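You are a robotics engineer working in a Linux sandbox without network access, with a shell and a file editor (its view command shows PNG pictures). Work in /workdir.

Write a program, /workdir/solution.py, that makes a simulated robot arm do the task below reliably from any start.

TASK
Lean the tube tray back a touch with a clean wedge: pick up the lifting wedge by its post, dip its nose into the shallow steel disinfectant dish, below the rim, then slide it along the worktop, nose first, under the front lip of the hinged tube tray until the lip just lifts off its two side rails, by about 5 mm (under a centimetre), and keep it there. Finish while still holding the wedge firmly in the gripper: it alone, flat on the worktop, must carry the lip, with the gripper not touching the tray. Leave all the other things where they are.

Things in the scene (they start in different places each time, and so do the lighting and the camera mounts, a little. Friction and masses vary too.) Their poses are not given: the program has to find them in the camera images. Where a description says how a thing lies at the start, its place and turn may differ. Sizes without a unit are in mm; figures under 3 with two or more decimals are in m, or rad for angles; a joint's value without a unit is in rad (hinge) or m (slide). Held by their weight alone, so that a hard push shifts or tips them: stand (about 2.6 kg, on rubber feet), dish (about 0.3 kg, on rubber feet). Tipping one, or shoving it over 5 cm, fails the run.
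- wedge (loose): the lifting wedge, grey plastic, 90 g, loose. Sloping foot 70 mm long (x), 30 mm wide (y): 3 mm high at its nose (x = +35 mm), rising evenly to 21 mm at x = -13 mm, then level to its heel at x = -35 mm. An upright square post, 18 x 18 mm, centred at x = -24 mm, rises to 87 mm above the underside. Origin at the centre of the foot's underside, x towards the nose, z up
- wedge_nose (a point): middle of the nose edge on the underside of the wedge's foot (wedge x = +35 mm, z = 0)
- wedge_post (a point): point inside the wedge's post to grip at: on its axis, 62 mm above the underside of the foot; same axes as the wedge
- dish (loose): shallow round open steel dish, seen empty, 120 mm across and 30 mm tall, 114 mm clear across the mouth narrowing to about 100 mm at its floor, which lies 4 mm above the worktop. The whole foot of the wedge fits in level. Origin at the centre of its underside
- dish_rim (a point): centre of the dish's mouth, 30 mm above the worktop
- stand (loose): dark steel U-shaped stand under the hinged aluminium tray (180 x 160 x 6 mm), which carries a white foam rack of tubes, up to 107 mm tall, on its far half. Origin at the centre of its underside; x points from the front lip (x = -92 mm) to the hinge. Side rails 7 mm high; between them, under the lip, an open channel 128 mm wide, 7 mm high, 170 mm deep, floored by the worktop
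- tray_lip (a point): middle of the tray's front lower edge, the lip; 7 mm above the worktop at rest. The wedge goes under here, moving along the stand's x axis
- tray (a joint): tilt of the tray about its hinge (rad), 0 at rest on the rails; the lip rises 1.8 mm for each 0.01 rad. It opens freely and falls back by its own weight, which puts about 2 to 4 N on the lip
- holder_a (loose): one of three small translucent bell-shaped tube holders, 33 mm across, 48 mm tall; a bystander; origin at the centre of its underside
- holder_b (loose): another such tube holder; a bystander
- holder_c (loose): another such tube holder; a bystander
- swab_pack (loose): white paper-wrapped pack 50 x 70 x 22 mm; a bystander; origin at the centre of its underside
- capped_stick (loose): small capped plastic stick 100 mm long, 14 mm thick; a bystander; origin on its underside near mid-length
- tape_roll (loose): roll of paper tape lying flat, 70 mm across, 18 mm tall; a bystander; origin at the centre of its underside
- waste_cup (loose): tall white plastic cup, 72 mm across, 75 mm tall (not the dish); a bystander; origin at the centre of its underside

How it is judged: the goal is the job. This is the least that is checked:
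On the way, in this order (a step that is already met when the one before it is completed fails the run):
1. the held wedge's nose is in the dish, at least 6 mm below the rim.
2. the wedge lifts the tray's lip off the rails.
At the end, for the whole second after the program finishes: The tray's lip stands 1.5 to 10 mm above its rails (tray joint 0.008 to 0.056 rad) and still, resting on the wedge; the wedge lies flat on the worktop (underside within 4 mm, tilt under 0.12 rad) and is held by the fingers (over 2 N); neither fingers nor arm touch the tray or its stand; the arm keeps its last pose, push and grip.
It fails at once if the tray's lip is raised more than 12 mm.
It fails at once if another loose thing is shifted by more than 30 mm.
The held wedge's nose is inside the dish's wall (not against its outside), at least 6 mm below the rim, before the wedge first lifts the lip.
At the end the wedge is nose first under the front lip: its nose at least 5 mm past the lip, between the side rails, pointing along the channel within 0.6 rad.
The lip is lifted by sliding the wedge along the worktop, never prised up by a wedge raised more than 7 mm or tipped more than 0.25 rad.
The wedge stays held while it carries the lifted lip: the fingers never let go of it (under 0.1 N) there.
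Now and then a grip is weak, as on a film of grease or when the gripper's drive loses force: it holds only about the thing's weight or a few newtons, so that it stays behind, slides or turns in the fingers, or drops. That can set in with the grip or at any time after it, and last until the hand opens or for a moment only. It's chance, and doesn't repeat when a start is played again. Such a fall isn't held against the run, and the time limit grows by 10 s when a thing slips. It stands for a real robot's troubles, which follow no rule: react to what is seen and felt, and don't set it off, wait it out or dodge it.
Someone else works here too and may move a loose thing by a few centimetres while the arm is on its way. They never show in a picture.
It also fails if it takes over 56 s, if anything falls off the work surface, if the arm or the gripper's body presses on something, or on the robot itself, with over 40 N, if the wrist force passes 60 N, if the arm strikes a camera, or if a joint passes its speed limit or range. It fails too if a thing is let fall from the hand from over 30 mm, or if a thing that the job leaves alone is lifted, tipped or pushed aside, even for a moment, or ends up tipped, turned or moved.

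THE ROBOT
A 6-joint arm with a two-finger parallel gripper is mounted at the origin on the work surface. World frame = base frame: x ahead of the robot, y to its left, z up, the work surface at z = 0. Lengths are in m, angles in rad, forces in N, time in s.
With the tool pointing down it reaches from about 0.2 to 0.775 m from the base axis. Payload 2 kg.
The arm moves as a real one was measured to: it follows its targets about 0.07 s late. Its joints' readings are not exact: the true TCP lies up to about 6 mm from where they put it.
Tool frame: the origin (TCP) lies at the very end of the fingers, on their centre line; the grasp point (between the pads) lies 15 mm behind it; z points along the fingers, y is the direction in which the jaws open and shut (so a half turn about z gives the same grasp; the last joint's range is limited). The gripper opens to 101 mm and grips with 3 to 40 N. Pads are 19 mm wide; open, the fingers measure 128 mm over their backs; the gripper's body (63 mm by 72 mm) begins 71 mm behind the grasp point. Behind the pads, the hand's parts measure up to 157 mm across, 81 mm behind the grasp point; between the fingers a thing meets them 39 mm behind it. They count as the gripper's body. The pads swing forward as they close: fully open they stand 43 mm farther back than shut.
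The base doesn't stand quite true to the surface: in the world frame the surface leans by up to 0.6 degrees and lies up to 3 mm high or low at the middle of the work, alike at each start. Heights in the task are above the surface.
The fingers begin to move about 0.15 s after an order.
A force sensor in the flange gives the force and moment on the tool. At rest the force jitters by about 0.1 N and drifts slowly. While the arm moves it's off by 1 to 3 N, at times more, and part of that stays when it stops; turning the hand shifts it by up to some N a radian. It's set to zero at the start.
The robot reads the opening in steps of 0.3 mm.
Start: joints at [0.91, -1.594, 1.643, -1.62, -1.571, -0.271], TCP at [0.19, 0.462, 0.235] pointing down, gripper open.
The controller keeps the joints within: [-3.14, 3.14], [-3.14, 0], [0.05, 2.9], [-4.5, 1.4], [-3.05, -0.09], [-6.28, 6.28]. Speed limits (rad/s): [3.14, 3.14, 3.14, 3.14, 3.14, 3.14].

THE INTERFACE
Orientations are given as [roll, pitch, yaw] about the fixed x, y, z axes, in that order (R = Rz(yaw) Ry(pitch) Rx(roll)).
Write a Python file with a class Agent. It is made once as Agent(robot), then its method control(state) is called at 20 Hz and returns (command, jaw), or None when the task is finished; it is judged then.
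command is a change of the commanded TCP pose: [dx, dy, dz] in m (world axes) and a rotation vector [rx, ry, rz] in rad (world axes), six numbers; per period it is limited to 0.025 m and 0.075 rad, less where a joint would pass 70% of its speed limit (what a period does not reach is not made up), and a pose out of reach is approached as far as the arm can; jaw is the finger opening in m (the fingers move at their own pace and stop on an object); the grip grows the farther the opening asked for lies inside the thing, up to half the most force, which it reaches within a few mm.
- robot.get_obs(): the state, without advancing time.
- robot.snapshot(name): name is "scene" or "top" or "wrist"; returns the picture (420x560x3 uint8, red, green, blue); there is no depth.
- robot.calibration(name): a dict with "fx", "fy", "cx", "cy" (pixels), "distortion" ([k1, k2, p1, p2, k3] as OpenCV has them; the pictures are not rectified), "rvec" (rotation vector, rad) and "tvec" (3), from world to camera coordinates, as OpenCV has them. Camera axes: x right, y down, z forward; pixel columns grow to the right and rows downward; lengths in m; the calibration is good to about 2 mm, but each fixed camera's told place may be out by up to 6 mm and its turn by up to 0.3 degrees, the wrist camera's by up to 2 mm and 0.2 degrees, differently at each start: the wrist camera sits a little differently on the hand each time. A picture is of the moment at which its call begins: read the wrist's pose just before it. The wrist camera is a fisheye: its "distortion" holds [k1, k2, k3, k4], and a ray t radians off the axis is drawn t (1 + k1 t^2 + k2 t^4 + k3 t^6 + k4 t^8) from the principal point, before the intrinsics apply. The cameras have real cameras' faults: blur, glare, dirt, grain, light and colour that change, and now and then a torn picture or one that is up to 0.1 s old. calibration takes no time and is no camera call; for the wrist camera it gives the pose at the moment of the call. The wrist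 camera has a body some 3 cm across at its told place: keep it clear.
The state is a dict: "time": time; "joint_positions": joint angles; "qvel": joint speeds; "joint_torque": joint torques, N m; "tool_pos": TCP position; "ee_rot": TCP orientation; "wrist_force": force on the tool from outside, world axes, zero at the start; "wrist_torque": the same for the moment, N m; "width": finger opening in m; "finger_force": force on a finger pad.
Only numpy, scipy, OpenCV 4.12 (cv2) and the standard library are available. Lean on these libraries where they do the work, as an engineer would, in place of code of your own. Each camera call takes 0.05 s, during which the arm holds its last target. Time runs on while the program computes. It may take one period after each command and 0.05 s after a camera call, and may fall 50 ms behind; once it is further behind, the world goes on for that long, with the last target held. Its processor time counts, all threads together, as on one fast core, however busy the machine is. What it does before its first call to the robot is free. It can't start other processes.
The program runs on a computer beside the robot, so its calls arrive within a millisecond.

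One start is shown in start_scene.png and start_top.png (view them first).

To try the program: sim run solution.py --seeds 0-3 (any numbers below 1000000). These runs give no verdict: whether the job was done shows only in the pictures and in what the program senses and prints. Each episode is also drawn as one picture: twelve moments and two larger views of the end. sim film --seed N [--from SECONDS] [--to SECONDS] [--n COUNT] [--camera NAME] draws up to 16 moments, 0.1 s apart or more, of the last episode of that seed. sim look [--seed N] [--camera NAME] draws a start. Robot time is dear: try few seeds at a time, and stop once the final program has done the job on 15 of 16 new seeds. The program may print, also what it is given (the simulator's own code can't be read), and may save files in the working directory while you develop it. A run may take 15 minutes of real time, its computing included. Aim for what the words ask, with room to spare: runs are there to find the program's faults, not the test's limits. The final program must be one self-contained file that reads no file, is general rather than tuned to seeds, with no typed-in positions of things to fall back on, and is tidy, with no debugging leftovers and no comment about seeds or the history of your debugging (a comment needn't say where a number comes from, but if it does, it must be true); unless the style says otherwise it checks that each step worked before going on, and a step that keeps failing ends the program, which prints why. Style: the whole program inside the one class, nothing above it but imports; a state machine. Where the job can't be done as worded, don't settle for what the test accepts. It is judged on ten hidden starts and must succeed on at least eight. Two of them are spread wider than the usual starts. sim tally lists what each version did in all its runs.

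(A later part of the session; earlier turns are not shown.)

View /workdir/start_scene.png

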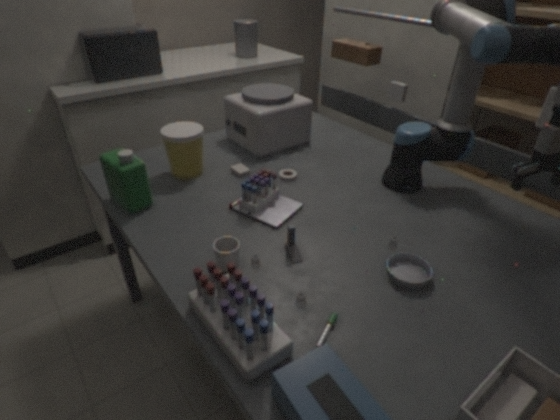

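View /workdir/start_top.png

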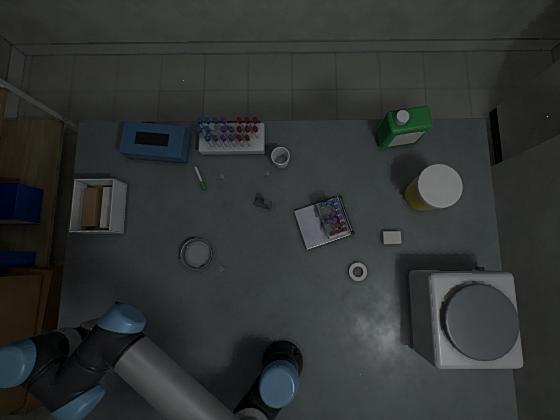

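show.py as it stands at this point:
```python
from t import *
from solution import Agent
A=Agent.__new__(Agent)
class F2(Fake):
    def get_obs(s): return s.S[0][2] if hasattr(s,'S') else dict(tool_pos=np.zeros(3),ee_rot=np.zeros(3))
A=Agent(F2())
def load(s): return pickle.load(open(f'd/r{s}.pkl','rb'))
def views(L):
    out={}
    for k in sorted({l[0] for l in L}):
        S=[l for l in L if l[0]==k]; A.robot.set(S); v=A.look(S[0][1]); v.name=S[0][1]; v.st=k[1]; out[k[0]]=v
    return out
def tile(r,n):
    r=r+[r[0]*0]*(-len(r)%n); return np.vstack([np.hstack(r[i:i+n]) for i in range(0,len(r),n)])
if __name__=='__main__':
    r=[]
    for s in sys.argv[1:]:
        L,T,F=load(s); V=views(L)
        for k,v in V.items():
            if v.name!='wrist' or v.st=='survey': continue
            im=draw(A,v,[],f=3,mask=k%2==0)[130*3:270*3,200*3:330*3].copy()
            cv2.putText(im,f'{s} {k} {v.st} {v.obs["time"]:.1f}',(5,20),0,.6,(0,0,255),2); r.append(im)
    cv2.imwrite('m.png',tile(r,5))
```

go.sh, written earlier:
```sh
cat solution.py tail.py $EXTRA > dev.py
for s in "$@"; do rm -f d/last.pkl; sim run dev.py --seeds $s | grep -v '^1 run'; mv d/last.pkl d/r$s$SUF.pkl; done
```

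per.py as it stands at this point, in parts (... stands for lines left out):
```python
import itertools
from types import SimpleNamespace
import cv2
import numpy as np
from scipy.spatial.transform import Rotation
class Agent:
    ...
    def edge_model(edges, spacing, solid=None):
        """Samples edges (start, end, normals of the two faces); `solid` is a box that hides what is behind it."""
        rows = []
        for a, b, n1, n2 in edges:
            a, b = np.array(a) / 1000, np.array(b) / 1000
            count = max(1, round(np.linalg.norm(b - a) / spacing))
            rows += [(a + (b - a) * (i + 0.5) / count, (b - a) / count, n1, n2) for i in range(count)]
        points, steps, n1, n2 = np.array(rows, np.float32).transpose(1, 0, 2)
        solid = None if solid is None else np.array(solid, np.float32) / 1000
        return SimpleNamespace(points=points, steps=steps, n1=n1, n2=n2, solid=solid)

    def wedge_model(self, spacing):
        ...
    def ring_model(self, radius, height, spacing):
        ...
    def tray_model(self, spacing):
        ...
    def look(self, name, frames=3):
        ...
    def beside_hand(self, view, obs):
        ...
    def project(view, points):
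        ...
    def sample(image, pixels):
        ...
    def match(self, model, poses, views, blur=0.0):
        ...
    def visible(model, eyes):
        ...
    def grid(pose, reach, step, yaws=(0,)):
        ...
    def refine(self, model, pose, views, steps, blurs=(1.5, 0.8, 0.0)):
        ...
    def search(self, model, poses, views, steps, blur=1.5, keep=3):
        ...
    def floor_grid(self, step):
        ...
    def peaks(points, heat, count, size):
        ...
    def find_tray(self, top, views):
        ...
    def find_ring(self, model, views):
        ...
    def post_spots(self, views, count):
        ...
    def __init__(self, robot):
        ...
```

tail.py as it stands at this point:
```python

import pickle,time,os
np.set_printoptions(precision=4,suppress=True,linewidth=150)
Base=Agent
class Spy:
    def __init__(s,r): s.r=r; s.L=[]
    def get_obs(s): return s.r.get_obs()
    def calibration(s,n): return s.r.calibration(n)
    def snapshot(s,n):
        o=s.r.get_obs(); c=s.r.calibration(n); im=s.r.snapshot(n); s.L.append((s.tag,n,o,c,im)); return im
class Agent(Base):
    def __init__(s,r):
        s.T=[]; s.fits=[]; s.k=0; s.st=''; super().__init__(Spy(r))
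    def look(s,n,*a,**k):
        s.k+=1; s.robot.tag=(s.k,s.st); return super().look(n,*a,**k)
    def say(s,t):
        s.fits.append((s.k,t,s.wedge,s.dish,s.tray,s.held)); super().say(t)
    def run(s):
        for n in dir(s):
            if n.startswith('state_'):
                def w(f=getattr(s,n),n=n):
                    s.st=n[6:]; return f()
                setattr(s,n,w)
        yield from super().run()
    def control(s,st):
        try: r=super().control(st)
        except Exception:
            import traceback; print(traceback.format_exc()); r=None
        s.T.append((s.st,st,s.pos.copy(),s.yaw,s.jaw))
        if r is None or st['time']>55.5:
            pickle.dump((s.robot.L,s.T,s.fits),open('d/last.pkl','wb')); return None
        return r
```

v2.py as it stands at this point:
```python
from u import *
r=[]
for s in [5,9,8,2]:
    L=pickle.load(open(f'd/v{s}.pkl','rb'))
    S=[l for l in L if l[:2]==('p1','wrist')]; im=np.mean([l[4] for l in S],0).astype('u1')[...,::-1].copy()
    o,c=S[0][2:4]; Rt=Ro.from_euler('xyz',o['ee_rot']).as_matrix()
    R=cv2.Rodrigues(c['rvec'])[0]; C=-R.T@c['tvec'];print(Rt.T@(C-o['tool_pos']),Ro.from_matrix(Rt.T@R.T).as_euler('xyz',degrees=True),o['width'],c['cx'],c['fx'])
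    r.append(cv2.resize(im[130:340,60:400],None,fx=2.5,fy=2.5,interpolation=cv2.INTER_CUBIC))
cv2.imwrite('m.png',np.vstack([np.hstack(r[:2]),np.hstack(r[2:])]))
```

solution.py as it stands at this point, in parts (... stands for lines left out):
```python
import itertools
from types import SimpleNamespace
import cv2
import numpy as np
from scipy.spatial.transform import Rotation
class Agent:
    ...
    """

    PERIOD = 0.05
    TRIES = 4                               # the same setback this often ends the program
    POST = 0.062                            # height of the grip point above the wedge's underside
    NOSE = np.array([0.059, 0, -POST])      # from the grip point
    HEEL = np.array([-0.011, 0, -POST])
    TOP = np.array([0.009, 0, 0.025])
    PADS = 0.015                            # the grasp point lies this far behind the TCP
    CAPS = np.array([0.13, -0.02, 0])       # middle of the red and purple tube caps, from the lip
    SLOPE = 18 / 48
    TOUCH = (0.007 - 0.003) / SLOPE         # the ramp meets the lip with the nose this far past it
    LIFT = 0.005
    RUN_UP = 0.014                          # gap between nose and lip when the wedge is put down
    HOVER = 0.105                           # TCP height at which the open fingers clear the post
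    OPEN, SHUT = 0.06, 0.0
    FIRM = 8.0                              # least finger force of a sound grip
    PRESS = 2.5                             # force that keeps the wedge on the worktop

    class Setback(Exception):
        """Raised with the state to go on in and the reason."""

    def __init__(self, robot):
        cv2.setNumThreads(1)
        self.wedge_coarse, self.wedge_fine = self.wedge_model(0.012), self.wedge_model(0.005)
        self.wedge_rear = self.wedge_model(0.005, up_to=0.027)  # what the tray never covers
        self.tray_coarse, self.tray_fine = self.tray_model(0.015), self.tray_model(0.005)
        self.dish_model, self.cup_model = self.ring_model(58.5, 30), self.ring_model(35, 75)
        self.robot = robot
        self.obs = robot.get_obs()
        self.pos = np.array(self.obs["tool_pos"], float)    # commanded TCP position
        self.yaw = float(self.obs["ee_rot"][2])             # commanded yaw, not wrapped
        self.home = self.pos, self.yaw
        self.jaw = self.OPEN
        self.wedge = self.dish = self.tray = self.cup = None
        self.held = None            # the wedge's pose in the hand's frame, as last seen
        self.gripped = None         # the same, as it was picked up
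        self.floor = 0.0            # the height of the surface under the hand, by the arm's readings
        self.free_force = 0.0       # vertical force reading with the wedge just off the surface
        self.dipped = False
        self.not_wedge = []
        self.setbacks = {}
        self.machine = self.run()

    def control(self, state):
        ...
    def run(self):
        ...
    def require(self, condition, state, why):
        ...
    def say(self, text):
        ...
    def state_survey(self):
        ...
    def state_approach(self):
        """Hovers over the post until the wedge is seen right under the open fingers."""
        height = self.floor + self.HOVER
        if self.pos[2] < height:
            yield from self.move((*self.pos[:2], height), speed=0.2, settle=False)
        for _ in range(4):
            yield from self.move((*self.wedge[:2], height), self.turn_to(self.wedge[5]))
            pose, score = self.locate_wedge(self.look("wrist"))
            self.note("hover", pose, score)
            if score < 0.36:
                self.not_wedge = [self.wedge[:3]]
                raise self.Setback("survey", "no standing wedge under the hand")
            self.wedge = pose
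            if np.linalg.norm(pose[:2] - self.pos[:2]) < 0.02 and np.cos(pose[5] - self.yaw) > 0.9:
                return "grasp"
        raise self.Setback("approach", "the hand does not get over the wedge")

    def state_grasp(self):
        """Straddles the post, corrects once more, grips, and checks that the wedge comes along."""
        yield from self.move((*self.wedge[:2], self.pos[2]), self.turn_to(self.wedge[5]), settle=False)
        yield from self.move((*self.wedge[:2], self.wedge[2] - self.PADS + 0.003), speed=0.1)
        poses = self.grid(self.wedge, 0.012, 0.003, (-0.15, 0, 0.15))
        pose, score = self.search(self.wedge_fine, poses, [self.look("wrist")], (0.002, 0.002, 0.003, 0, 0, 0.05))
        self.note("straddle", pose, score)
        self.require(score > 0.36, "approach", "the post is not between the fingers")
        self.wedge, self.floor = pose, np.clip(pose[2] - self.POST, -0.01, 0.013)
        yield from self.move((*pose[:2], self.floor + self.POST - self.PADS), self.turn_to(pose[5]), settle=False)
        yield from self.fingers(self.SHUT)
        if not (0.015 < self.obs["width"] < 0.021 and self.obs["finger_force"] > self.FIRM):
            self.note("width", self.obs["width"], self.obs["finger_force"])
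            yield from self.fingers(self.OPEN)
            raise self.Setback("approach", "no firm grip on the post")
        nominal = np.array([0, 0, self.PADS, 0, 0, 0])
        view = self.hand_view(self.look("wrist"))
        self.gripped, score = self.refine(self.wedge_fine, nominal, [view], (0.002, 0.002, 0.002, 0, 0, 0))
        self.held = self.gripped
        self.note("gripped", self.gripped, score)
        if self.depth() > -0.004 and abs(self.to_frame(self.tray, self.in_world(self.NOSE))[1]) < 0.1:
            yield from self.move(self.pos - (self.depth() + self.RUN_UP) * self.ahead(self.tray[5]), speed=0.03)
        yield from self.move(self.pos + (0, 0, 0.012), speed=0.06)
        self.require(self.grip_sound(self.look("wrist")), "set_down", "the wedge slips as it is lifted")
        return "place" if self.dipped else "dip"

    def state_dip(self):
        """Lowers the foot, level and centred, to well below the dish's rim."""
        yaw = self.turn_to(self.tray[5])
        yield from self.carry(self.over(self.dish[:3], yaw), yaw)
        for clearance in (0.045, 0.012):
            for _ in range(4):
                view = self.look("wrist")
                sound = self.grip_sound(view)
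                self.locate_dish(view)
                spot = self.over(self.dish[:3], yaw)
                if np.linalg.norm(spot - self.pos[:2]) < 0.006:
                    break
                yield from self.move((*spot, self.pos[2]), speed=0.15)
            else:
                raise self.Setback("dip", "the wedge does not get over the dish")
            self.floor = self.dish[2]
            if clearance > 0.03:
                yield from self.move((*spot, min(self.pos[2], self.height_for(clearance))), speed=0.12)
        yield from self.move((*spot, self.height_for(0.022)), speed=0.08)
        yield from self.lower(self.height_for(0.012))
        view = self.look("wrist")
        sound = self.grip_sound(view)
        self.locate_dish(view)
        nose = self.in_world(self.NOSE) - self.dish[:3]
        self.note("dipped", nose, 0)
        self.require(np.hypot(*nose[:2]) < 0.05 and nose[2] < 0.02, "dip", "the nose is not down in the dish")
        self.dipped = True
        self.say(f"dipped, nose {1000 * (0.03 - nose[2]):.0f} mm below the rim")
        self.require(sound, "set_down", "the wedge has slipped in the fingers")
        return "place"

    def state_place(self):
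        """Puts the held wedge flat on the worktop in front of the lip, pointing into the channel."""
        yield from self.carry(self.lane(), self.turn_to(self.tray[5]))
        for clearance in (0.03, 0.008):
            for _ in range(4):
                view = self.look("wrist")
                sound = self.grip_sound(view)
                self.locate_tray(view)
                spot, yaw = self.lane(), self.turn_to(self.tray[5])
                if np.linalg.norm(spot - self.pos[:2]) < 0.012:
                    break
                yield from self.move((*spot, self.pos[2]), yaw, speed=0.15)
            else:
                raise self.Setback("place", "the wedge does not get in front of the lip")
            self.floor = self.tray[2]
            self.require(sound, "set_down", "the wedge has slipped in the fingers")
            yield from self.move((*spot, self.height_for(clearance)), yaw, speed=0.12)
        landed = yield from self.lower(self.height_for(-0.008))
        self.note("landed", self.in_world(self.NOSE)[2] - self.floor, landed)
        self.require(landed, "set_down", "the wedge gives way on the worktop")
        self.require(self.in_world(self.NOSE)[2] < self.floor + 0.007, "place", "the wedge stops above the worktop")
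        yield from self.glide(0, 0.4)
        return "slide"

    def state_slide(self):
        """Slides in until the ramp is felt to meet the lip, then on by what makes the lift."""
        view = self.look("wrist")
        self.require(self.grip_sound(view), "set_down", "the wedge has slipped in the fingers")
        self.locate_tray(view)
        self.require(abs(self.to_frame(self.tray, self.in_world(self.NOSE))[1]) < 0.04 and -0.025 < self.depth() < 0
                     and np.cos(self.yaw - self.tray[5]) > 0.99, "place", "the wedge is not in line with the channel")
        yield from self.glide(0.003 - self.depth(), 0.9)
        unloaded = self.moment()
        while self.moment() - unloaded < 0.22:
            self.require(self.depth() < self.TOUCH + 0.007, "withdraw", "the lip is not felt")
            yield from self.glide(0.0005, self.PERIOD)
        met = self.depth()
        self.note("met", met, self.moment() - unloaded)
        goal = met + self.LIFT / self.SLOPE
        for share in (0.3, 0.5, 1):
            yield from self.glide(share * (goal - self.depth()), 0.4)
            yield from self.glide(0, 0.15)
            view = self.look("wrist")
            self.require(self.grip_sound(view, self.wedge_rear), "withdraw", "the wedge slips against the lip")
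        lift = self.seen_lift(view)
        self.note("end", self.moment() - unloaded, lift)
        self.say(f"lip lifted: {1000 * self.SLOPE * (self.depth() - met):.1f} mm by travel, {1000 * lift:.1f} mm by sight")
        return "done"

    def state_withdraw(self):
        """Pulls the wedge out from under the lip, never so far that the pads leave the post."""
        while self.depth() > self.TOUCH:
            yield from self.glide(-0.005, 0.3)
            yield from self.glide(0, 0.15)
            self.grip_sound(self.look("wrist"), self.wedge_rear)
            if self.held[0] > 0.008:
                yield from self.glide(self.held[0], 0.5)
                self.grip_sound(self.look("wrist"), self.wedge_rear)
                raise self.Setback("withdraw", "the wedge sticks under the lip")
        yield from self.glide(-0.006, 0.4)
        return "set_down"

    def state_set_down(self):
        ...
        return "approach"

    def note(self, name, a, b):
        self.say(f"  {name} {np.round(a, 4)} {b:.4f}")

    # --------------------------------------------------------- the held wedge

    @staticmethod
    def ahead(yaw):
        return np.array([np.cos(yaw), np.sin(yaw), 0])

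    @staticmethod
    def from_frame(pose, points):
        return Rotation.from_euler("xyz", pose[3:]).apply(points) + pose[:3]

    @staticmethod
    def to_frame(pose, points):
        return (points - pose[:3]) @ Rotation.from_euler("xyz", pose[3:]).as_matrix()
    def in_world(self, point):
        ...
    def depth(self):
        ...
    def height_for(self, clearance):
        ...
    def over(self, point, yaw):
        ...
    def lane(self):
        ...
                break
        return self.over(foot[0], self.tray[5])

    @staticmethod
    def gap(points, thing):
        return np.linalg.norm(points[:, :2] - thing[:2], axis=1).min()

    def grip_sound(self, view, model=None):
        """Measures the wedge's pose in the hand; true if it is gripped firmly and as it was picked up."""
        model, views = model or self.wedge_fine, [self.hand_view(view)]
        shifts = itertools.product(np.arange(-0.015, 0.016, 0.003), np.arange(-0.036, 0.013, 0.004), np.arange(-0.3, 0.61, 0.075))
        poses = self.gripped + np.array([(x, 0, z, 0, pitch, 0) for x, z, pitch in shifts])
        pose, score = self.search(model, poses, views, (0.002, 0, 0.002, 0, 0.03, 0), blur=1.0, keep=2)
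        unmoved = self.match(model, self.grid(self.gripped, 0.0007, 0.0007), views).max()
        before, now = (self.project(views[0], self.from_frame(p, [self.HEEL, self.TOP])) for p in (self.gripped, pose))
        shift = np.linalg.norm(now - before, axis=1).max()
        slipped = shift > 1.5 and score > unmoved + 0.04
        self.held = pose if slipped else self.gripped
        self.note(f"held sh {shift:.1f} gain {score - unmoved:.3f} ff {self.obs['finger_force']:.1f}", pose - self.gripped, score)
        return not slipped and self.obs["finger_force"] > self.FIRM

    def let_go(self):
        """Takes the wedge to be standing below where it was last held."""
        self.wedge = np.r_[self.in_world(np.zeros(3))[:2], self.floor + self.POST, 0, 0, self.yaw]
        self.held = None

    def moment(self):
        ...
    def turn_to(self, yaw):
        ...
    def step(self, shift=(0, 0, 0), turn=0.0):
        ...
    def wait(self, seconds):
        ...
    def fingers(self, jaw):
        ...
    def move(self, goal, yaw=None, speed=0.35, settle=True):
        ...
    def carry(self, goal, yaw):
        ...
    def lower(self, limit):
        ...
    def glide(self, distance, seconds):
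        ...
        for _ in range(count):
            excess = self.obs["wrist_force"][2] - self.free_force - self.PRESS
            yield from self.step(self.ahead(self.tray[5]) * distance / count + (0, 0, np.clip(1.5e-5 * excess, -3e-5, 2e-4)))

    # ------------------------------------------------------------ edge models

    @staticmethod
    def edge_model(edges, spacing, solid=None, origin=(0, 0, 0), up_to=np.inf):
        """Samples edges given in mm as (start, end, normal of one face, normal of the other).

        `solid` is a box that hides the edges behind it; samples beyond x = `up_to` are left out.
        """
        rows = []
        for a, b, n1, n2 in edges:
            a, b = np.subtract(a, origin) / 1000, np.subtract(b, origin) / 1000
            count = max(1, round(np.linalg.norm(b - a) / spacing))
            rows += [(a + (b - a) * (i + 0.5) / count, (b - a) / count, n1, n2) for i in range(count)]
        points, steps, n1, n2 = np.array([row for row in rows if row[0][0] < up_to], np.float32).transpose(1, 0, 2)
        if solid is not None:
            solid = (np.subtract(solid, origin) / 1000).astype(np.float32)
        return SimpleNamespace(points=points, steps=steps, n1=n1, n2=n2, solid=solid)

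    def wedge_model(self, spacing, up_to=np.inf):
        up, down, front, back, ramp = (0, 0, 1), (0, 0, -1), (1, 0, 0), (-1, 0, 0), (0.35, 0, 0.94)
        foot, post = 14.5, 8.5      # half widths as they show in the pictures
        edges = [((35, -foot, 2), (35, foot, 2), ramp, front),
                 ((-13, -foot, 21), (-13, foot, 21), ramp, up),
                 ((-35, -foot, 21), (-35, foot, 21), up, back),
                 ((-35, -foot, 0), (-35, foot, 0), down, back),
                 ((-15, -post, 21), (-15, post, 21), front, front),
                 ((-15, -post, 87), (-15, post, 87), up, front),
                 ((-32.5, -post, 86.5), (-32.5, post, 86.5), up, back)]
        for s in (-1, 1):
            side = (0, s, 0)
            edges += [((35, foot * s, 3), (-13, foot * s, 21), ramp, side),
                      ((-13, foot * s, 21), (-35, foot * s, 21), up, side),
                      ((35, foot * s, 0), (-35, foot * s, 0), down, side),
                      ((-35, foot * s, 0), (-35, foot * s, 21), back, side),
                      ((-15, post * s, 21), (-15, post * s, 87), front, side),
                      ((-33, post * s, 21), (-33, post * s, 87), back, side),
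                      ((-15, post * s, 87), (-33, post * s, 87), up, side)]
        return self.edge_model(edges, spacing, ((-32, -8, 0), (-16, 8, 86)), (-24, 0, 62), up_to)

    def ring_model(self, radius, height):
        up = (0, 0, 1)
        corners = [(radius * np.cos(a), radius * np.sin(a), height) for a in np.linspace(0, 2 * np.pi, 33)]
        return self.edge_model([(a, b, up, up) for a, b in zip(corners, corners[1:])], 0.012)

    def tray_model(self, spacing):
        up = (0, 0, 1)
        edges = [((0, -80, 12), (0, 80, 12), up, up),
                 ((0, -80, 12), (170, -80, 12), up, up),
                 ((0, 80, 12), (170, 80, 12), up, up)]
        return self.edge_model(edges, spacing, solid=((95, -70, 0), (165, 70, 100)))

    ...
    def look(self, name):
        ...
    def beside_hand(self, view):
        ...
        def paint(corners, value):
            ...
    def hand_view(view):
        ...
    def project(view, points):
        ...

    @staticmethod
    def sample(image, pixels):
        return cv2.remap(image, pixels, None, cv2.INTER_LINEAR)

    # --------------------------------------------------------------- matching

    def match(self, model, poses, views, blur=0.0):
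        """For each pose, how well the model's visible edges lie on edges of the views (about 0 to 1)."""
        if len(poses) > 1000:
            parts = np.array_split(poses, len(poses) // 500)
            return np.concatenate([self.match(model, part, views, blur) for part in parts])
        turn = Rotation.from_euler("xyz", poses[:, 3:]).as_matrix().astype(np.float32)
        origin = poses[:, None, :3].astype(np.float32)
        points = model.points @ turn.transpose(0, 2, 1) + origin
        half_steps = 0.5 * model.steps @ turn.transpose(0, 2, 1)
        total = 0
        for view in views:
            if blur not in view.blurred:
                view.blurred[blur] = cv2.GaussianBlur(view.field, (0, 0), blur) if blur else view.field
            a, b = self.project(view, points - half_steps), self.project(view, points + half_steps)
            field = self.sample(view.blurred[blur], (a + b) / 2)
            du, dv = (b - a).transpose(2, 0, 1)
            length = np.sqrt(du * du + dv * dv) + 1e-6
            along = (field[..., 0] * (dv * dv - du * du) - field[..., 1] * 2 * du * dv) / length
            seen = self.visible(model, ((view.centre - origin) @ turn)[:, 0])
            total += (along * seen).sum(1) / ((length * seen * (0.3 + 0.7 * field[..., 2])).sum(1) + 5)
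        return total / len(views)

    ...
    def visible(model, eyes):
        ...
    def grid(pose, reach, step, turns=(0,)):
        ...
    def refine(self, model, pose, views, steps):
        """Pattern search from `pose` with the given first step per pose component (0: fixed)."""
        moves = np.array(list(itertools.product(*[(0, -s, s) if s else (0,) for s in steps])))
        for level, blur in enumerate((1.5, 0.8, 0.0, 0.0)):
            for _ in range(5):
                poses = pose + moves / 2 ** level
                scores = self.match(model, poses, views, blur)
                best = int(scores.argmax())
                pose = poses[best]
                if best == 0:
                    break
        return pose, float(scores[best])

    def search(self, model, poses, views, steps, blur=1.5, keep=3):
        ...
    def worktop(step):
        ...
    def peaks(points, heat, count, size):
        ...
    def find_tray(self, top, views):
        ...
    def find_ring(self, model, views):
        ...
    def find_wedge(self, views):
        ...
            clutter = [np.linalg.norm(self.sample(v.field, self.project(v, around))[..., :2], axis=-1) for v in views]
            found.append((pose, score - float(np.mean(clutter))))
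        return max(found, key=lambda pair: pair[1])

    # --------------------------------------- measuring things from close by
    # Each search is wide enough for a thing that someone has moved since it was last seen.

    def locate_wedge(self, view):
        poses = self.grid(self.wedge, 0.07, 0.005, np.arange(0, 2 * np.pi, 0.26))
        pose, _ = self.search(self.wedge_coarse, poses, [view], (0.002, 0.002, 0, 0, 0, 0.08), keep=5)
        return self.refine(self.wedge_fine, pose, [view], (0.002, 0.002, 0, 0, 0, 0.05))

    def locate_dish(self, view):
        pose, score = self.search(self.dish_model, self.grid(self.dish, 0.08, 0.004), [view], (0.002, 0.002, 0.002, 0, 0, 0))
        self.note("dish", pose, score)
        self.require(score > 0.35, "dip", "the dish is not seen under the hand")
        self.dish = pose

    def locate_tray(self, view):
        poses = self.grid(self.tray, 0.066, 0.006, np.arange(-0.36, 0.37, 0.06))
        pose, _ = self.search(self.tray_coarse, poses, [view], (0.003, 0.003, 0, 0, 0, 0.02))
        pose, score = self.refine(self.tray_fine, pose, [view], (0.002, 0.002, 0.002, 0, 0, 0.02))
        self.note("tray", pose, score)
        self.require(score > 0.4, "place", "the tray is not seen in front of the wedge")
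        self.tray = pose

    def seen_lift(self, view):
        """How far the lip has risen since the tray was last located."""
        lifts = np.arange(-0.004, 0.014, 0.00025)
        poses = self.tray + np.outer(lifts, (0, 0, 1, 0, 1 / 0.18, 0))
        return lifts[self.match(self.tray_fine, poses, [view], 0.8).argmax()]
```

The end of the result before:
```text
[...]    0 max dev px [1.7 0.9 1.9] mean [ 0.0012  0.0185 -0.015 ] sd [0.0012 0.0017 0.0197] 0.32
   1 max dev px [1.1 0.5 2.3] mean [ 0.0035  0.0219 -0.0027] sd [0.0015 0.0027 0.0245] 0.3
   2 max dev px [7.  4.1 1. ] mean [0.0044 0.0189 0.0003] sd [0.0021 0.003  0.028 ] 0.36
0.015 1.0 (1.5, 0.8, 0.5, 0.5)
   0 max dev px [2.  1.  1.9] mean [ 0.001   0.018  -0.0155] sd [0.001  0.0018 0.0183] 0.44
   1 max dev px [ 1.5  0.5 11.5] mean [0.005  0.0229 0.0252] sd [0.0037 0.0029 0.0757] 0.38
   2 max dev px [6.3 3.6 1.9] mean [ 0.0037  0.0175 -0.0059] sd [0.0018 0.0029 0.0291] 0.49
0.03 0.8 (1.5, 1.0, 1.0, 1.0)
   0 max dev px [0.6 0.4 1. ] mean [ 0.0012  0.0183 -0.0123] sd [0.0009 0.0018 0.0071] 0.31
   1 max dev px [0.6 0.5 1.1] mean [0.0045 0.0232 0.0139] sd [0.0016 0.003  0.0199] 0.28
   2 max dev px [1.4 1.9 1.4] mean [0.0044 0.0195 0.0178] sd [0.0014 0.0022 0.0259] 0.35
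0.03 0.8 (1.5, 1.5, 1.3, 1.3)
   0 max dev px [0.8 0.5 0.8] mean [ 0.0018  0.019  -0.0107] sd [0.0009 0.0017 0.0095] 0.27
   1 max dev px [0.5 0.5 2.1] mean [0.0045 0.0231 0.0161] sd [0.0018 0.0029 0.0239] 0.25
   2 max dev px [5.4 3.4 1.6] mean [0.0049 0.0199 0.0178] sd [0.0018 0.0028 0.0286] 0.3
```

```bash
cd /workdir; cat > t5.py <<'E'
from show import *
rows=[]
for s in ['0','1','2']:
    L,T,F=load(s); V=[v for v in views(L).values() if v.name=='wrist' and v.obs['width']<.02]
    r=[]
    for v in V:
        a=v.image[162:250,252:280,::-1].astype('f4'); a=np.clip(a*200/np.percentile(a,90),0,255).astype('u1')
        r.append(cv2.resize(a,None,fx=5,fy=5,interpolation=cv2.INTER_NEAREST))
    r+=[r[0]*0]*(12-len(r)); rows.append(np.hstack(r[:12]))
cv2.imwrite('m.png',np.vstack(rows))
E
python3 t5.py
```

View /workdir/m.png

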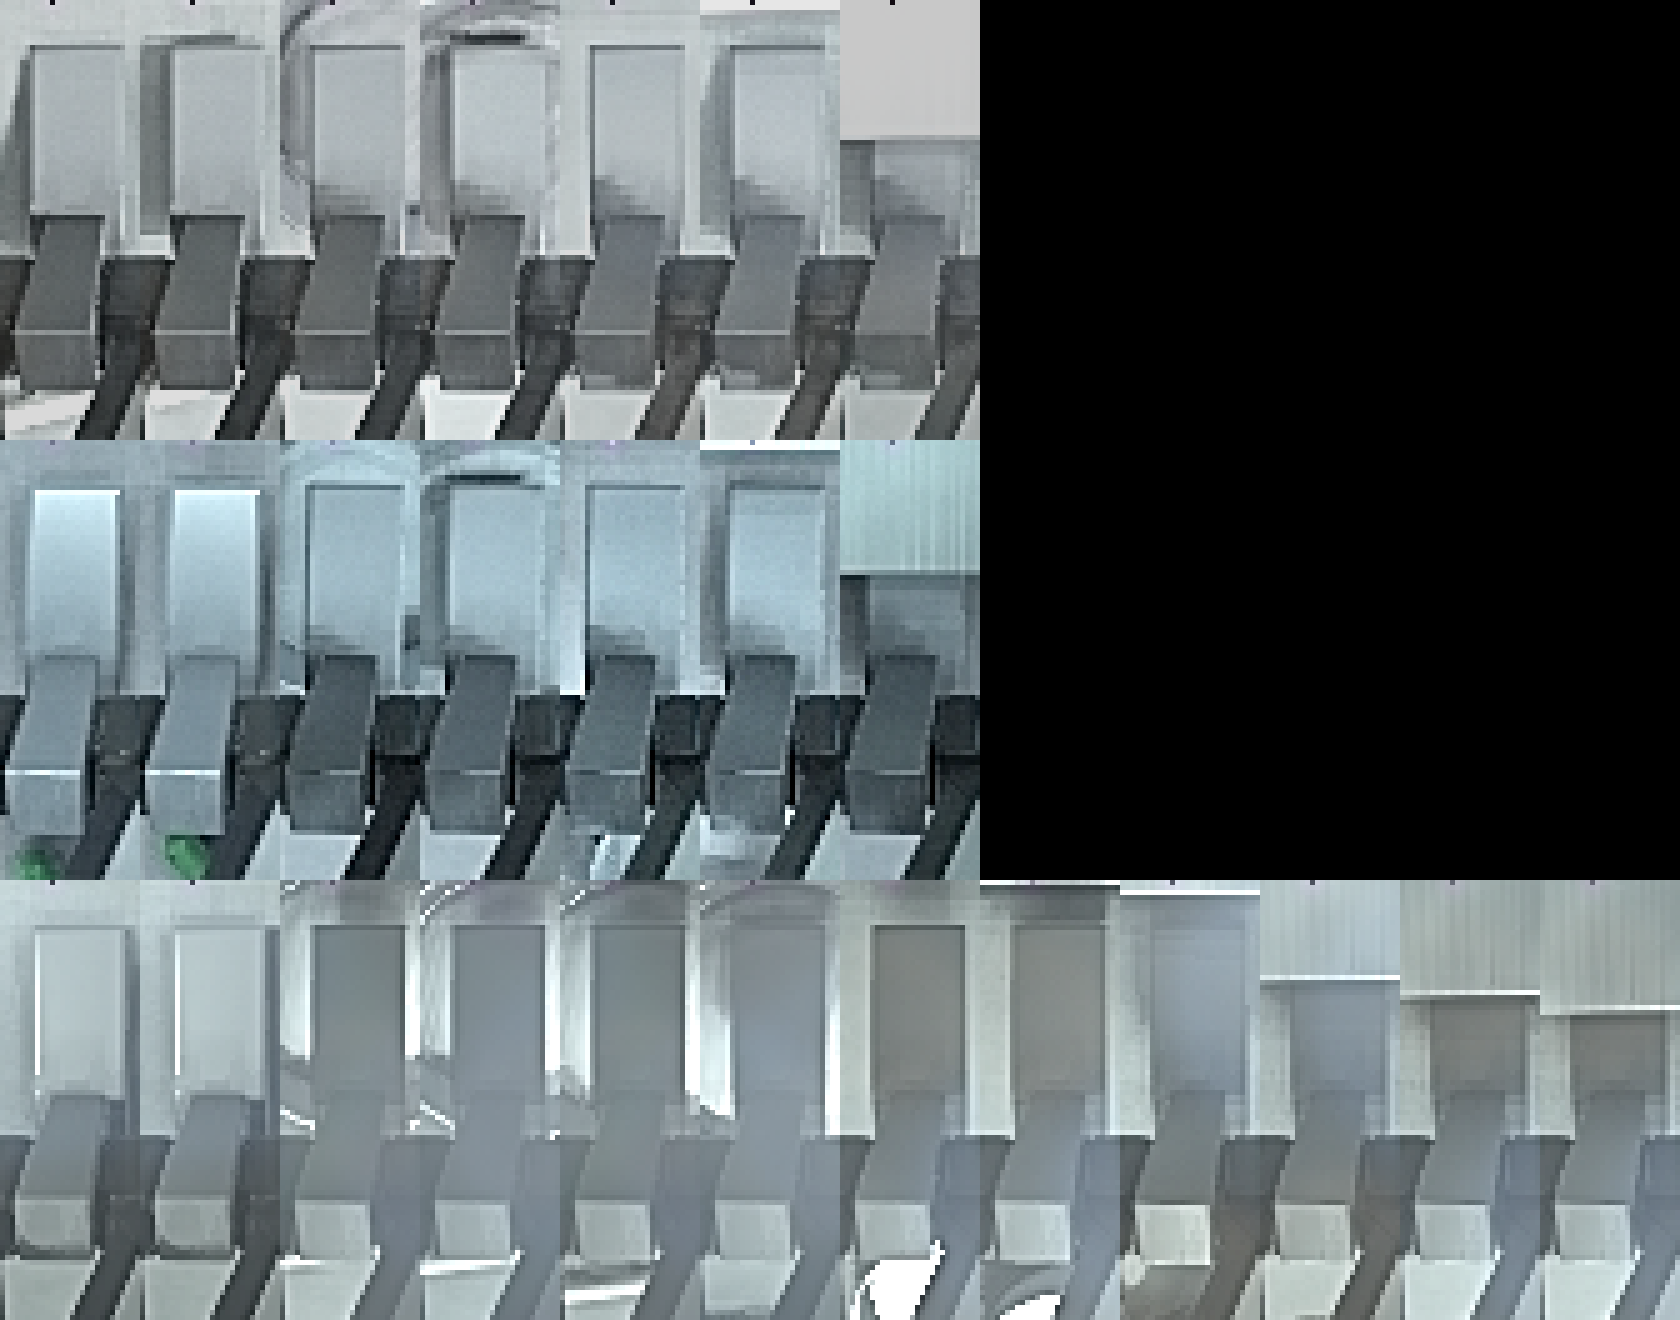

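```bash
cd /workdir; rm d/r3.pkl d/r5.pkl; python3 - <<'E'
s=open('solution.py').read()
def rep(a,b,n=1):
    global s
    assert s.count(a)>=1,a
    s=s.replace(a,b)
def between(a,b,new):
    global s
    i=s.index(a); j=s.index(b,i); s=s[:i]+new+s[j:]
rep("""        self.wedge_rear = self.wedge_model(0.005, up_to=0.027)  # what the tray never covers
""","")
rep("self.dish_model, self.cup_model = self.ring_model(58.5, 30), self.ring_model(35, 75)","self.dish_model, self.cup_model = self.ring_model((58.5, 30), (49, 4)), self.ring_model((35, 75))")
rep(", self.wedge_rear)",")")
rep(", up_to=np.inf","")
rep("; samples beyond x = `up_to` are left out.",".")
rep("np.array([row for row in rows if row[0][0] < up_to], np.float32)","np.array(rows, np.float32)")
rep("(-24, 0, 62), up_to)","origin=(-24, 0, 62))")
rep("spacing, ((-32, -8, 0)","spacing, solid=((-32, -8, 0)")
between("    def ring_model","    def tray_model",'''    def ring_model(self, *rings):
        """Level circles about the origin, each given as (radius, height)."""
        up, edges = (0, 0, 1), []
        for radius, height in rings:
            corners = [radius * self.ahead(a) + (0, 0, height) for a in np.linspace(0, 2 * np.pi, 25)]
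            edges += [(a, b, up, up) for a, b in zip(corners, corners[1:])]
        return self.edge_model(edges, 0.015)

''')
rep("    TOP = np.array([0.009, 0, 0.025])\n","    TOP = np.array([0.009, 0, 0.025])       # the post's upper front edge\n")
rep("(1.5, 0.8, 0.0, 0.0)","(1.5, 1.0, 0.8, 0.8)")
rep("def match(self, model, poses, views, blur=0.0)","def match(self, model, poses, views, blur)")
rep("cv2.GaussianBlur(view.field, (0, 0), blur) if blur else view.field","cv2.GaussianBlur(view.field, (0, 0), blur)")
between("        poses = self.grid(self.wedge, 0.012","        yield from self.move((*pose[:2], self.floor + self.POST",'''        view = self.without_tray(self.look("wrist"))
        poses = self.grid(self.wedge, 0.012, 0.003, (-0.15, 0, 0.15))
        height_step = 0.002 if self.gripped is None else 0      # the first grip settles the worktop's height
        pose, score = self.search(self.wedge_fine, poses, [view], (0.002, 0.002, height_step, 0, 0, 0.05))
        self.note("straddle", pose, score)
        self.require(score > self.WEDGE_SEEN, "approach", "the post is not between the fingers")
        self.wedge, self.floor = pose, np.clip(pose[2] - self.POST, -0.01, 0.01)
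''')
rep("if score < 0.36:","if score < self.WEDGE_SEEN:")
rep("    PRESS = 2.5 ","    WEDGE_SEEN = 0.28                       # least match score of a wedge seen from close by\n    PRESS = 2.5 ")
rep('''view = self.hand_view(self.look("wrist"))
        self.gripped''','''view = self.hand_view(self.without_tray(self.look("wrist")))
        self.gripped''')
rep('''        self.held = self.gripped
        self.note("gripped"''','''        self.held = self.gripped
        self.floor = self.in_world(self.HEEL)[2]
        self.note("gripped"''')
between("        for clearance in (0.045, 0.012):","        view = self.look(\"wrist\")\n        sound = self.grip_sound(view)\n        self.locate_dish(view)\n        nose",'''        for clearance in (0.045, 0.02):
            for _ in range(4):
                view = self.look("wrist")
                self.grip_sound(view)
                self.locate_dish(view)
                spot = self.over(self.dish[:3], yaw)
                if np.linalg.norm(spot - self.pos[:2]) < 0.006:
                    break
                yield from self.move((*spot, self.pos[2]), speed=0.15)
            else:
                raise self.Setback("dip", "the wedge does not get over the dish")
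            yield from self.move((*spot, self.height_for(clearance)), speed=0.1)
        yield from self.lower(self.height_for(0.012))
''')
rep("            self.floor = self.tray[2]\n","")
rep("for clearance in (0.03, 0.008):","for clearance in (0.035, 0.013):")
between("        landed = yield","        yield from self.glide(0, 0.4)",'''        landed = yield from self.lower(self.height_for(-0.012))
        self.note("landed", self.in_world(self.NOSE)[2] - self.floor, landed)
        self.require(landed, "set_down", "the wedge gives way on the worktop")
        self.floor = self.in_world(self.NOSE)[2]
''')
between("    def grip_sound","    def let_go",'''    def grip_sound(self, view):
        """Measures the wedge's pose in the hand; true if it is gripped firmly and as it was picked up.

        It counts as slipped if some pose matches clearly better than all that look nearly unmoved.
        """
        views = [self.hand_view(self.without_tray(view))]
        wide = self.in_hand_poses(np.arange(-0.015, 0.016, 0.003), np.arange(-0.036, 0.017, 0.004), np.arange(-0.3, 0.61, 0.075))
        pose, score = self.search(self.wedge_fine, wide, views, (0.002, 0, 0.002, 0, 0.03, 0), blur=1.0, keep=2)
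        near = self.in_hand_poses(np.linspace(-0.003, 0.003, 7), np.linspace(-0.004, 0.004, 7), np.linspace(-0.04, 0.04, 5))
        marks = np.array([self.NOSE, self.TOP])
        turned = np.einsum("nij,kj->nki", Rotation.from_euler("xyz", near[:, 3:]).as_matrix(), marks) + near[:, None, :3]
        shift = self.project(views[0], turned) - self.project(views[0], self.from_frame(self.gripped, marks))
        near = near[np.linalg.norm(shift, axis=2).max(axis=1) < 1.8]
        gain = score - self.match(self.wedge_fine, near, views, 0.8).max()
        slipped = gain > 0.04
        self.held = pose if slipped else self.gripped
        self.note(f"held gain {gain:.3f} ff {self.obs['finger_force']:.1f}", pose - self.gripped, score)
        return not slipped and self.obs["finger_force"] > self.FIRM

    def in_hand_poses(self, xs, zs, pitches):
        return self.gripped + np.array([(x, 0, z, 0, pitch, 0) for x in xs for z in zs for pitch in pitches])

''')
rep('''    @staticmethod
    def hand_view(''','''    def without_tray(self, view):
        """The view with the tray blanked, so that its edges are not taken for the wedge's."""
        outline = [(x, y, z) for x in (-0.004, 0.18) for y in np.linspace(-0.085, 0.085, 5) for z in (0.007, 0.018)]
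        pixels = np.rint(self.project(view, self.from_frame(self.tray, outline))).astype(np.int32)
        field = cv2.fillConvexPoly(view.field.copy(), cv2.convexHull(pixels), (0, 0, 0))
        return SimpleNamespace(**{**vars(view), "field": field, "blurred": {}})

    @staticmethod
    def hand_view(''')
between("    def locate_wedge","    def seen_lift",'''    def locate_wedge(self, view):
        views = [self.without_tray(view)]
        poses = self.grid(np.r_[self.wedge[:2], self.floor + self.POST, self.wedge[3:]], 0.07, 0.005, np.arange(0, 2 * np.pi, 0.26))
        pose, _ = self.search(self.wedge_coarse, poses, views, (0.002, 0.002, 0, 0, 0, 0.08), keep=5)
        return self.refine(self.wedge_fine, pose, views, (0.002, 0.002, 0, 0, 0, 0.05))

    def locate_dish(self, view):
        poses = self.grid(np.r_[self.dish[:2], self.floor, 0, 0, 0], 0.08, 0.004)
        pose, score = self.search(self.dish_model, poses, [view], (0.002, 0.002, 0, 0, 0, 0))
        self.note("dish", pose, score)
        self.require(score > 0.25, "dip", "the dish is not seen under the hand")
        self.dish = pose

    def locate_tray(self, view):
        poses = self.grid(np.r_[self.tray[:2], self.floor, self.tray[3:]], 0.066, 0.006, np.arange(-0.36, 0.37, 0.06))
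        pose, _ = self.search(self.tray_coarse, poses, [view], (0.003, 0.003, 0, 0, 0, 0.02))
        pose, score = self.refine(self.tray_fine, pose, [view], (0.002, 0.002, 0.002, 0, 0, 0.02))
        self.note("tray", pose, score)
        self.require(score > 0.35, "place", "the tray is not seen in front of the wedge")
        self.tray = pose

''')
rep('''                view = self.look("wrist")
                sound = self.grip_sound(view)
                self.locate_tray(view)
''','''                view = self.look("wrist")
                self.locate_tray(view)
                sound = self.grip_sound(view)
''')
rep("yield from self.glide(0.003 - self.depth(), 0.9)","yield from self.glide(0.002 - self.depth(), 0.9)")
open('solution.py','w').write(s)

t=open('tail.py').read()
t=t.replace("s.k+=1; s.robot.tag=(s.k,s.st); return super().look(n,*a,**k)","s.k+=1; v=super().look(n); s.L.append(((s.k,s.st),n,v.obs,v.cal,v.image))\n        if not s.k%4: s.dump()\n        return v\n    def dump(s): pickle.dump((s.L[-80:],s.T,s.fits),open('d/last.pkl','wb'))")
t=t.replace("super().__init__(Spy(r))","s.L=[]; super().__init__(r)").replace("pickle.dump((s.robot.L,s.T,s.fits),open('d/last.pkl','wb')); return None","s.dump(); return None")
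open('tail.py','w').write(t)
E
cat > t6.py <<'E'
from show import *
for s in [1,2,5,6,8,9,11,12]:
    L=pickle.load(open(f'd/v{s}.pkl','rb'))
    top,w0=[getview2(L,*k) for k in [('start','top'),('p0','wrist')]]
    d=A.find_ring(A.dish_model,[top,w0]); pts,reach=A.worktop(.007); P=np.pad(pts[reach],((0,0),(0,3))); P=P[np.linalg.norm(P[:,:2]-d[0][:2],axis=1)>.08]
    print(s,d,A.search(A.dish_model,P,[top,w0],(.003,.003,0,0,0,0)),A.find_tray(top,[top,w0]))
E
cat >> show.py <<'E'
def getview2(L,tag,n):
    A.robot.set([l for l in L if l[:2]==(tag,n)]); return A.look(n)
E
python3 t6.py; bash go.sh 3 4 5
```

```text
1 (array([0.568 , 0.0861, 0.    , 0.    , 0.    , 0.    ]), 0.46877312660217285) (array([ 0.3514, -0.3182,  0.    ,  0.    ,  0.    ,  0.    ]), 0.3096606135368347) (array([ 0.5652, -0.1279,  0.    ,  0.    ,  0.    ,  4.5438]), 0.6317397952079773)
2 (array([0.6199, 0.1504, 0.    , 0.    , 0.    , 0.    ]), 0.49346494674682617) (array([ 0.3625, -0.29  ,  0.    ,  0.    ,  0.    ,  0.    ]), 0.2832121253013611) (array([ 0.5803, -0.0699,  0.    ,  0.    ,  0.    ,  4.4925]), 0.5709776878356934)
5 (array([0.4021, 0.4343, 0.    , 0.    , 0.    , 0.    ]), 0.6743776798248291) (array([ 0.3499, -0.2586,  0.    ,  0.    ,  0.    ,  0.    ]), 0.29846319556236267) (array([0.5532, 0.0145, 0.    , 0.    , 0.    , 4.7775]), 0.617141842842102)
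6 (array([0.4811, 0.4061, 0.    , 0.    , 0.    , 0.    ]), 0.4978794455528259) (array([ 0.3571, -0.2622,  0.    ,  0.    ,  0.    ,  0.    ]), 0.26169121265411377) (array([ 0.5248, -0.1403,  0.    ,  0.    ,  0.    ,  4.515 ]), 0.5237612724304199)
8 (array([0.517 , 0.2929, 0.    , 0.    , 0.    , 0.    ]), 0.563644289970398) (array([ 0.3098, -0.3042,  0.    ,  0.    ,  0.    ,  0.    ]), 0.34504783153533936) (array([ 0.4273, -0.0518,  0.    ,  0.    ,  0.    ,  4.885 ]), 0.6948323249816895)
9 (array([0.5251, 0.3881, 0.    , 0.    , 0.    , 0.    ]), 0.5035771727561951) (array([ 0.3226, -0.2601,  0.    ,  0.    ,  0.    ,  0.    ]), 0.24781900644302368) (array([ 0.539 , -0.0789,  0.    ,  0.    ,  0.    ,  4.6188]), 0.6186888217926025)
11 (array([0.585, 0.312, 0.   , 0.   , 0.   , 0.   ]), 0.511595606803894) (array([ 0.243, -0.378,  0.   ,  0.   ,  0.   ,  0.   ]), 0.2755187153816223) (array([ 0.4449, -0.2295,  0.    ,  0.    ,  0.    ,  4.3563]), 0.4890871047973633)
12 (array([0.4963, 0.1934, 0.    , 0.    , 0.    , 0.    ]), 0.618251621723175) (array([ 0.3508, -0.2707,  0.    ,  0.    ,  0.    ,  0.    ]), 0.29621410369873047) (array([ 0.5166, -0.1278,  0.    ,  0.    ,  0.    ,  4.735 ]), 0.7165026664733887)
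seed 3: ran (25.42 s, 1.07 s of it while the program computed)
  peaks (forces smoothed over 0.04 s; joint_speed as a share of its limit): {'wrist_N': 8.55, 'joint_speed': 0.5}; upsets: ['wedge was moved 25 mm at 1.3 s']
  printed:
      1.9 s    survey tray [ 0.4695 -0.1263  0.      0.      0.      4.655 ] 0.5543
      1.9 s    survey dish [0.5178 0.1024 0.     0.     0.     0.    ] 0.5981
      1.9 s    survey cup [ 0.8129 -0.0501  0.      0.      0.      0.    ] 0.4486
      1.9 s    survey wedge [0.5353 0.313  0.062  0.     0.     2.07  ] 0.0377
      4.6 s    hover [0.5188 0.3318 0.062  0.     0.     2.07  ] 0.4339
      5.5 s    hover [0.5193 0.3323 0.062  0.     0.     2.0738] 0.4684
      7.0 s    straddle [0.5193 0.3308 0.0565 0.     0.     2.055 ] 0.4991
      8.0 s    gripped [-0.0005  0.      0.015   0.      0.      0.    ] 0.4911
      8.7 s    held gain 0.001 ff 17.8 [-0.0003  0.     -0.0003  0.      0.0038  0.    ] 0.4980
     12.0 s    held gain 0.003 ff 17.8 [0.0005 0.     0.001  0.     0.0188 0.    ] 0.5653
     12.0 s    dish [ 0.52    0.1044 -0.0053  0.      0.      0.    ] 0.5502
     12.9 s    held gain 0.002 ff 17.8 [0.0005 0.     0.001  0.     0.0225 0.    ] 0.5322
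     12.9 s    dish [ 0.5195  0.1044 -0.0053  0.      0.      0.    ] 0.4975
     14.5 s    held gain 0.002 ff 17.8 [-0.      0.      0.0002  0.      0.0225  0.    ] 0.5360
     14.5 s    dish [ 0.5178  0.1044 -0.0053  0.      0.      0.    ] 0.5476
     14.5 s    dipped [-0.0004 -0.0349  0.0115] 0.0000
     14.5 s  dipped, nose 18 mm below the rim
     16.9 s    tray [ 0.4665 -0.1245 -0.0005  0.      0.      4.6975] 0.7253
     16.9 s    held gain 0.002 ff 17.8 [0.0005 0.     0.0005 0.     0.015  0.    ] 0.5879
     17.8 s    tray [ 0.466  -0.1243 -0.001   0.      0.      4.695 ] 0.7500
     17.8 s    held gain 0.003 ff 17.8 [0.001  0.     0.0017 0.     0.0225 0.    ] 0.5465
     19.6 s    landed 0.0032 1.0000
     20.0 s    held gain 0.001 ff 18.2 [ 0.0005  0.     -0.0008  0.     -0.015   0.    ] 0.5056
     20.0 s    tray [ 0.466  -0.1241 -0.      0.      0.      4.695 ] 0.7510
     22.0 s    met 0.0111 0.3858
     22.6 s    held gain 0.003 ff 18.2 [-0.0008  0.     -0.      0.      0.045   0.    ] 0.4393
     23.3 s    held gain 0.004 ff 18.3 [-0.0008  0.     -0.      0.      0.045   0.    ] 0.4130
     24.0 s    held gain 0.005 ff 18.2 [-0.0008  0.      0.0002  0.      0.0525  0.    ] 0.4047
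     24.0 s    end 0.925 0.0050
     24.0 s  lip lifted: 5.0 mm by travel, 5.0 mm by sight
seed 3 drawn, picture: /workdir/pics/film_16_3.png
seed 4: ran (25.25 s, 1.05 s of it while the program computed)
  peaks (forces smoothed over 0.04 s; joint_speed as a share of its limit): {'wrist_N': 5.71, 'joint_speed': 0.5}
  printed:
      1.9 s    survey tray [ 0.586  -0.1481  0.      0.      0.      4.215 ] 0.6100
      1.9 s    survey dish [0.655 0.146 0.    0.    0.    0.   ] 0.4919
      1.9 s    survey cup [ 0.7886 -0.0259  0.      0.      0.      0.    ] 0.4022
      1.9 s    survey wedge [0.5279 0.3906 0.062  0.     0.     1.445 ] 0.0968
      4.2 s    hover [0.5344 0.3939 0.062  0.     0.     1.535 ] 0.4057
      5.8 s    straddle [0.5329 0.3881 0.0505 0.     0.     1.5162] 0.5058
      6.8 s    gripped [0.001  0.0002 0.0148 0.     0.     0.    ] 0.4461
      7.6 s    held gain 0.003 ff 17.8 [-0.0003  0.      0.0005  0.      0.03    0.    ] 0.4433
     10.9 s    held gain 0.002 ff 17.8 [-0.      0.      0.0002  0.      0.0075  0.    ] 0.4821
     10.9 s    dish [ 0.659   0.1338 -0.0101  0.      0.      0.    ] 0.5048
     11.6 s    held gain 0.002 ff 17.8 [0.0002 0.     0.0005 0.     0.0113 0.    ] 0.4998
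     11.6 s    dish [ 0.6585  0.135  -0.0101  0.      0.      0.    ] 0.5492
     12.4 s    held gain 0.004 ff 17.8 [-0.      0.      0.0005  0.      0.0225  0.    ] 0.4306
     12.4 s    dish [ 0.6585  0.1348 -0.0101  0.      0.      0.    ] 0.4803
     14.1 s    held gain 0.001 ff 17.8 [-0.0005  0.     -0.0005  0.      0.      0.    ] 0.4726
     14.1 s    dish [ 0.6585  0.1348 -0.0101  0.      0.      0.    ] 0.4793
     14.1 s    dipped [-0.0166 -0.0309  0.0114] 0.0000
     14.1 s  dipped, nose 19 mm below the rim
     16.8 s    tray [ 0.5829 -0.1598 -0.0013  0.      0.      4.245 ] 0.8013
     16.8 s    held gain 0.001 ff 17.8 [-0.0003  0.     -0.0003  0.      0.0038  0.    ] 0.5090
     17.7 s    tray [ 0.5834 -0.16   -0.0028  0.      0.      4.24  ] 0.7891
     17.7 s    held gain 0.000 ff 17.8 [-0.0013  0.     -0.0025  0.      0.0225  0.    ] 0.4256
     19.5 s    landed 0.0033 1.0000
     19.9 s    held gain 0.003 ff 18.1 [-0.0008  0.     -0.002   0.      0.0338  0.    ] 0.4820
     19.9 s    tray [ 0.5835 -0.1598 -0.0033  0.      0.      4.2425] 0.8046
     21.9 s    met 0.0098 0.3604
     22.4 s    held gain 0.002 ff 17.9 [-0.0005  0.     -0.0018  0.      0.03    0.    ] 0.4208
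     23.1 s    held gain 0.002 ff 17.9 [-0.0003  0.     -0.0015  0.      0.0338  0.    ] 0.4081
     23.8 s    held gain 0.001 ff 17.9 [-0.0005  0.     -0.0003  0.      0.0188  0.    ] 0.3965
     23.8 s    end 0.6658 0.0053
     23.8 s  lip lifted: 5.0 mm by travel, 5.3 mm by sight
seed 4 drawn, picture: /workdir/pics/film_17_4.png
seed 5: ran (25.59 s, 0.99 s of it while the program computed)
  peaks (forces smoothed over 0.04 s; joint_speed as a share of its limit): {'wrist_N': 5.57, 'joint_speed': 0.42}
  printed:
      1.9 s    survey tray [0.5509 0.0141 0.     0.     0.     4.775 ] 0.6108
      1.9 s    survey dish [0.4019 0.434  0.     0.     0.     0.    ] 0.6756
      1.9 s    survey cup [ 0.783  -0.0715  0.      0.      0.      0.    ] 0.4707
      1.9 s    survey wedge [0.3573 0.233  0.062  0.     0.     1.735 ] 0.1093
      4.5 s    hover [0.3545 0.2353 0.062  0.     0.     1.7962] 0.4806
      6.0 s    straddle [0.3543 0.232  0.0525 0.     0.     1.79  ] 0.5453
      7.0 s    gripped [-0.0008  0.0005  0.0135  0.      0.      0.    ] 0.5691
      7.8 s    held gain 0.002 ff 17.4 [-0.      0.     -0.0005  0.     -0.0112  0.    ] 0.5771
     11.3 s    held gain 0.001 ff 23.0 [ 0.0002  0.     -0.0023  0.      0.0188  0.    ] 0.5521
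     11.3 s    dish [ 0.3999  0.433  -0.0108  0.      0.      0.    ] 0.5212
     12.2 s    held gain 0.001 ff 23.0 [ 0.0005  0.     -0.0015  0.      0.0225  0.    ] 0.5468
     12.2 s    dish [ 0.4004  0.4335 -0.0108  0.      0.      0.    ] 0.4842
     13.8 s    held gain 0.001 ff 23.0 [ 0.0012  0.     -0.0013  0.      0.      0.    ] 0.5225
     13.8 s    dish [ 0.4004  0.4323 -0.0108  0.      0.      0.    ] 0.4921
     13.8 s    dipped [ 0.0026 -0.0337  0.0115] 0.0000
     13.8 s  dipped, nose 19 mm below the rim
     17.2 s    tray [ 0.5492  0.0082 -0.0041  0.      0.      4.8   ] 0.7475
     17.2 s    held gain 0.004 ff 23.0 [-0.001   0.     -0.0048  0.     -0.0187  0.    ] 0.5389
     18.2 s    tray [ 0.5494  0.0085 -0.0041  0.      0.      4.79  ] 0.7457
     18.2 s    held gain 0.003 ff 23.0 [ 0.0002  0.     -0.0033  0.     -0.015   0.    ] 0.5068
     19.9 s    landed 0.0032 1.0000
     20.3 s    held gain 0.005 ff 23.5 [-0.0005  0.     -0.0043  0.     -0.0225  0.    ] 0.5169
     20.3 s    tray [ 0.5491  0.0086 -0.0044  0.      0.      4.7925] 0.7368
     22.2 s    met 0.0091 0.5424
     22.7 s    held gain 0.003 ff 23.5 [ 0.001   0.     -0.002   0.     -0.0225  0.    ] 0.4548
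     23.4 s    held gain 0.003 ff 23.5 [ 0.0015  0.     -0.0018  0.     -0.0375  0.    ] 0.4325
     24.1 s    held gain 0.003 ff 23.4 [ 0.001   0.     -0.002   0.     -0.0262  0.    ] 0.4178
     24.1 s    end 0.6351 0.0083
     24.1 s  lip lifted: 5.0 mm by travel, 8.3 mm by sight
seed 5 drawn, picture: /workdir/pics/film_18_5.png
```

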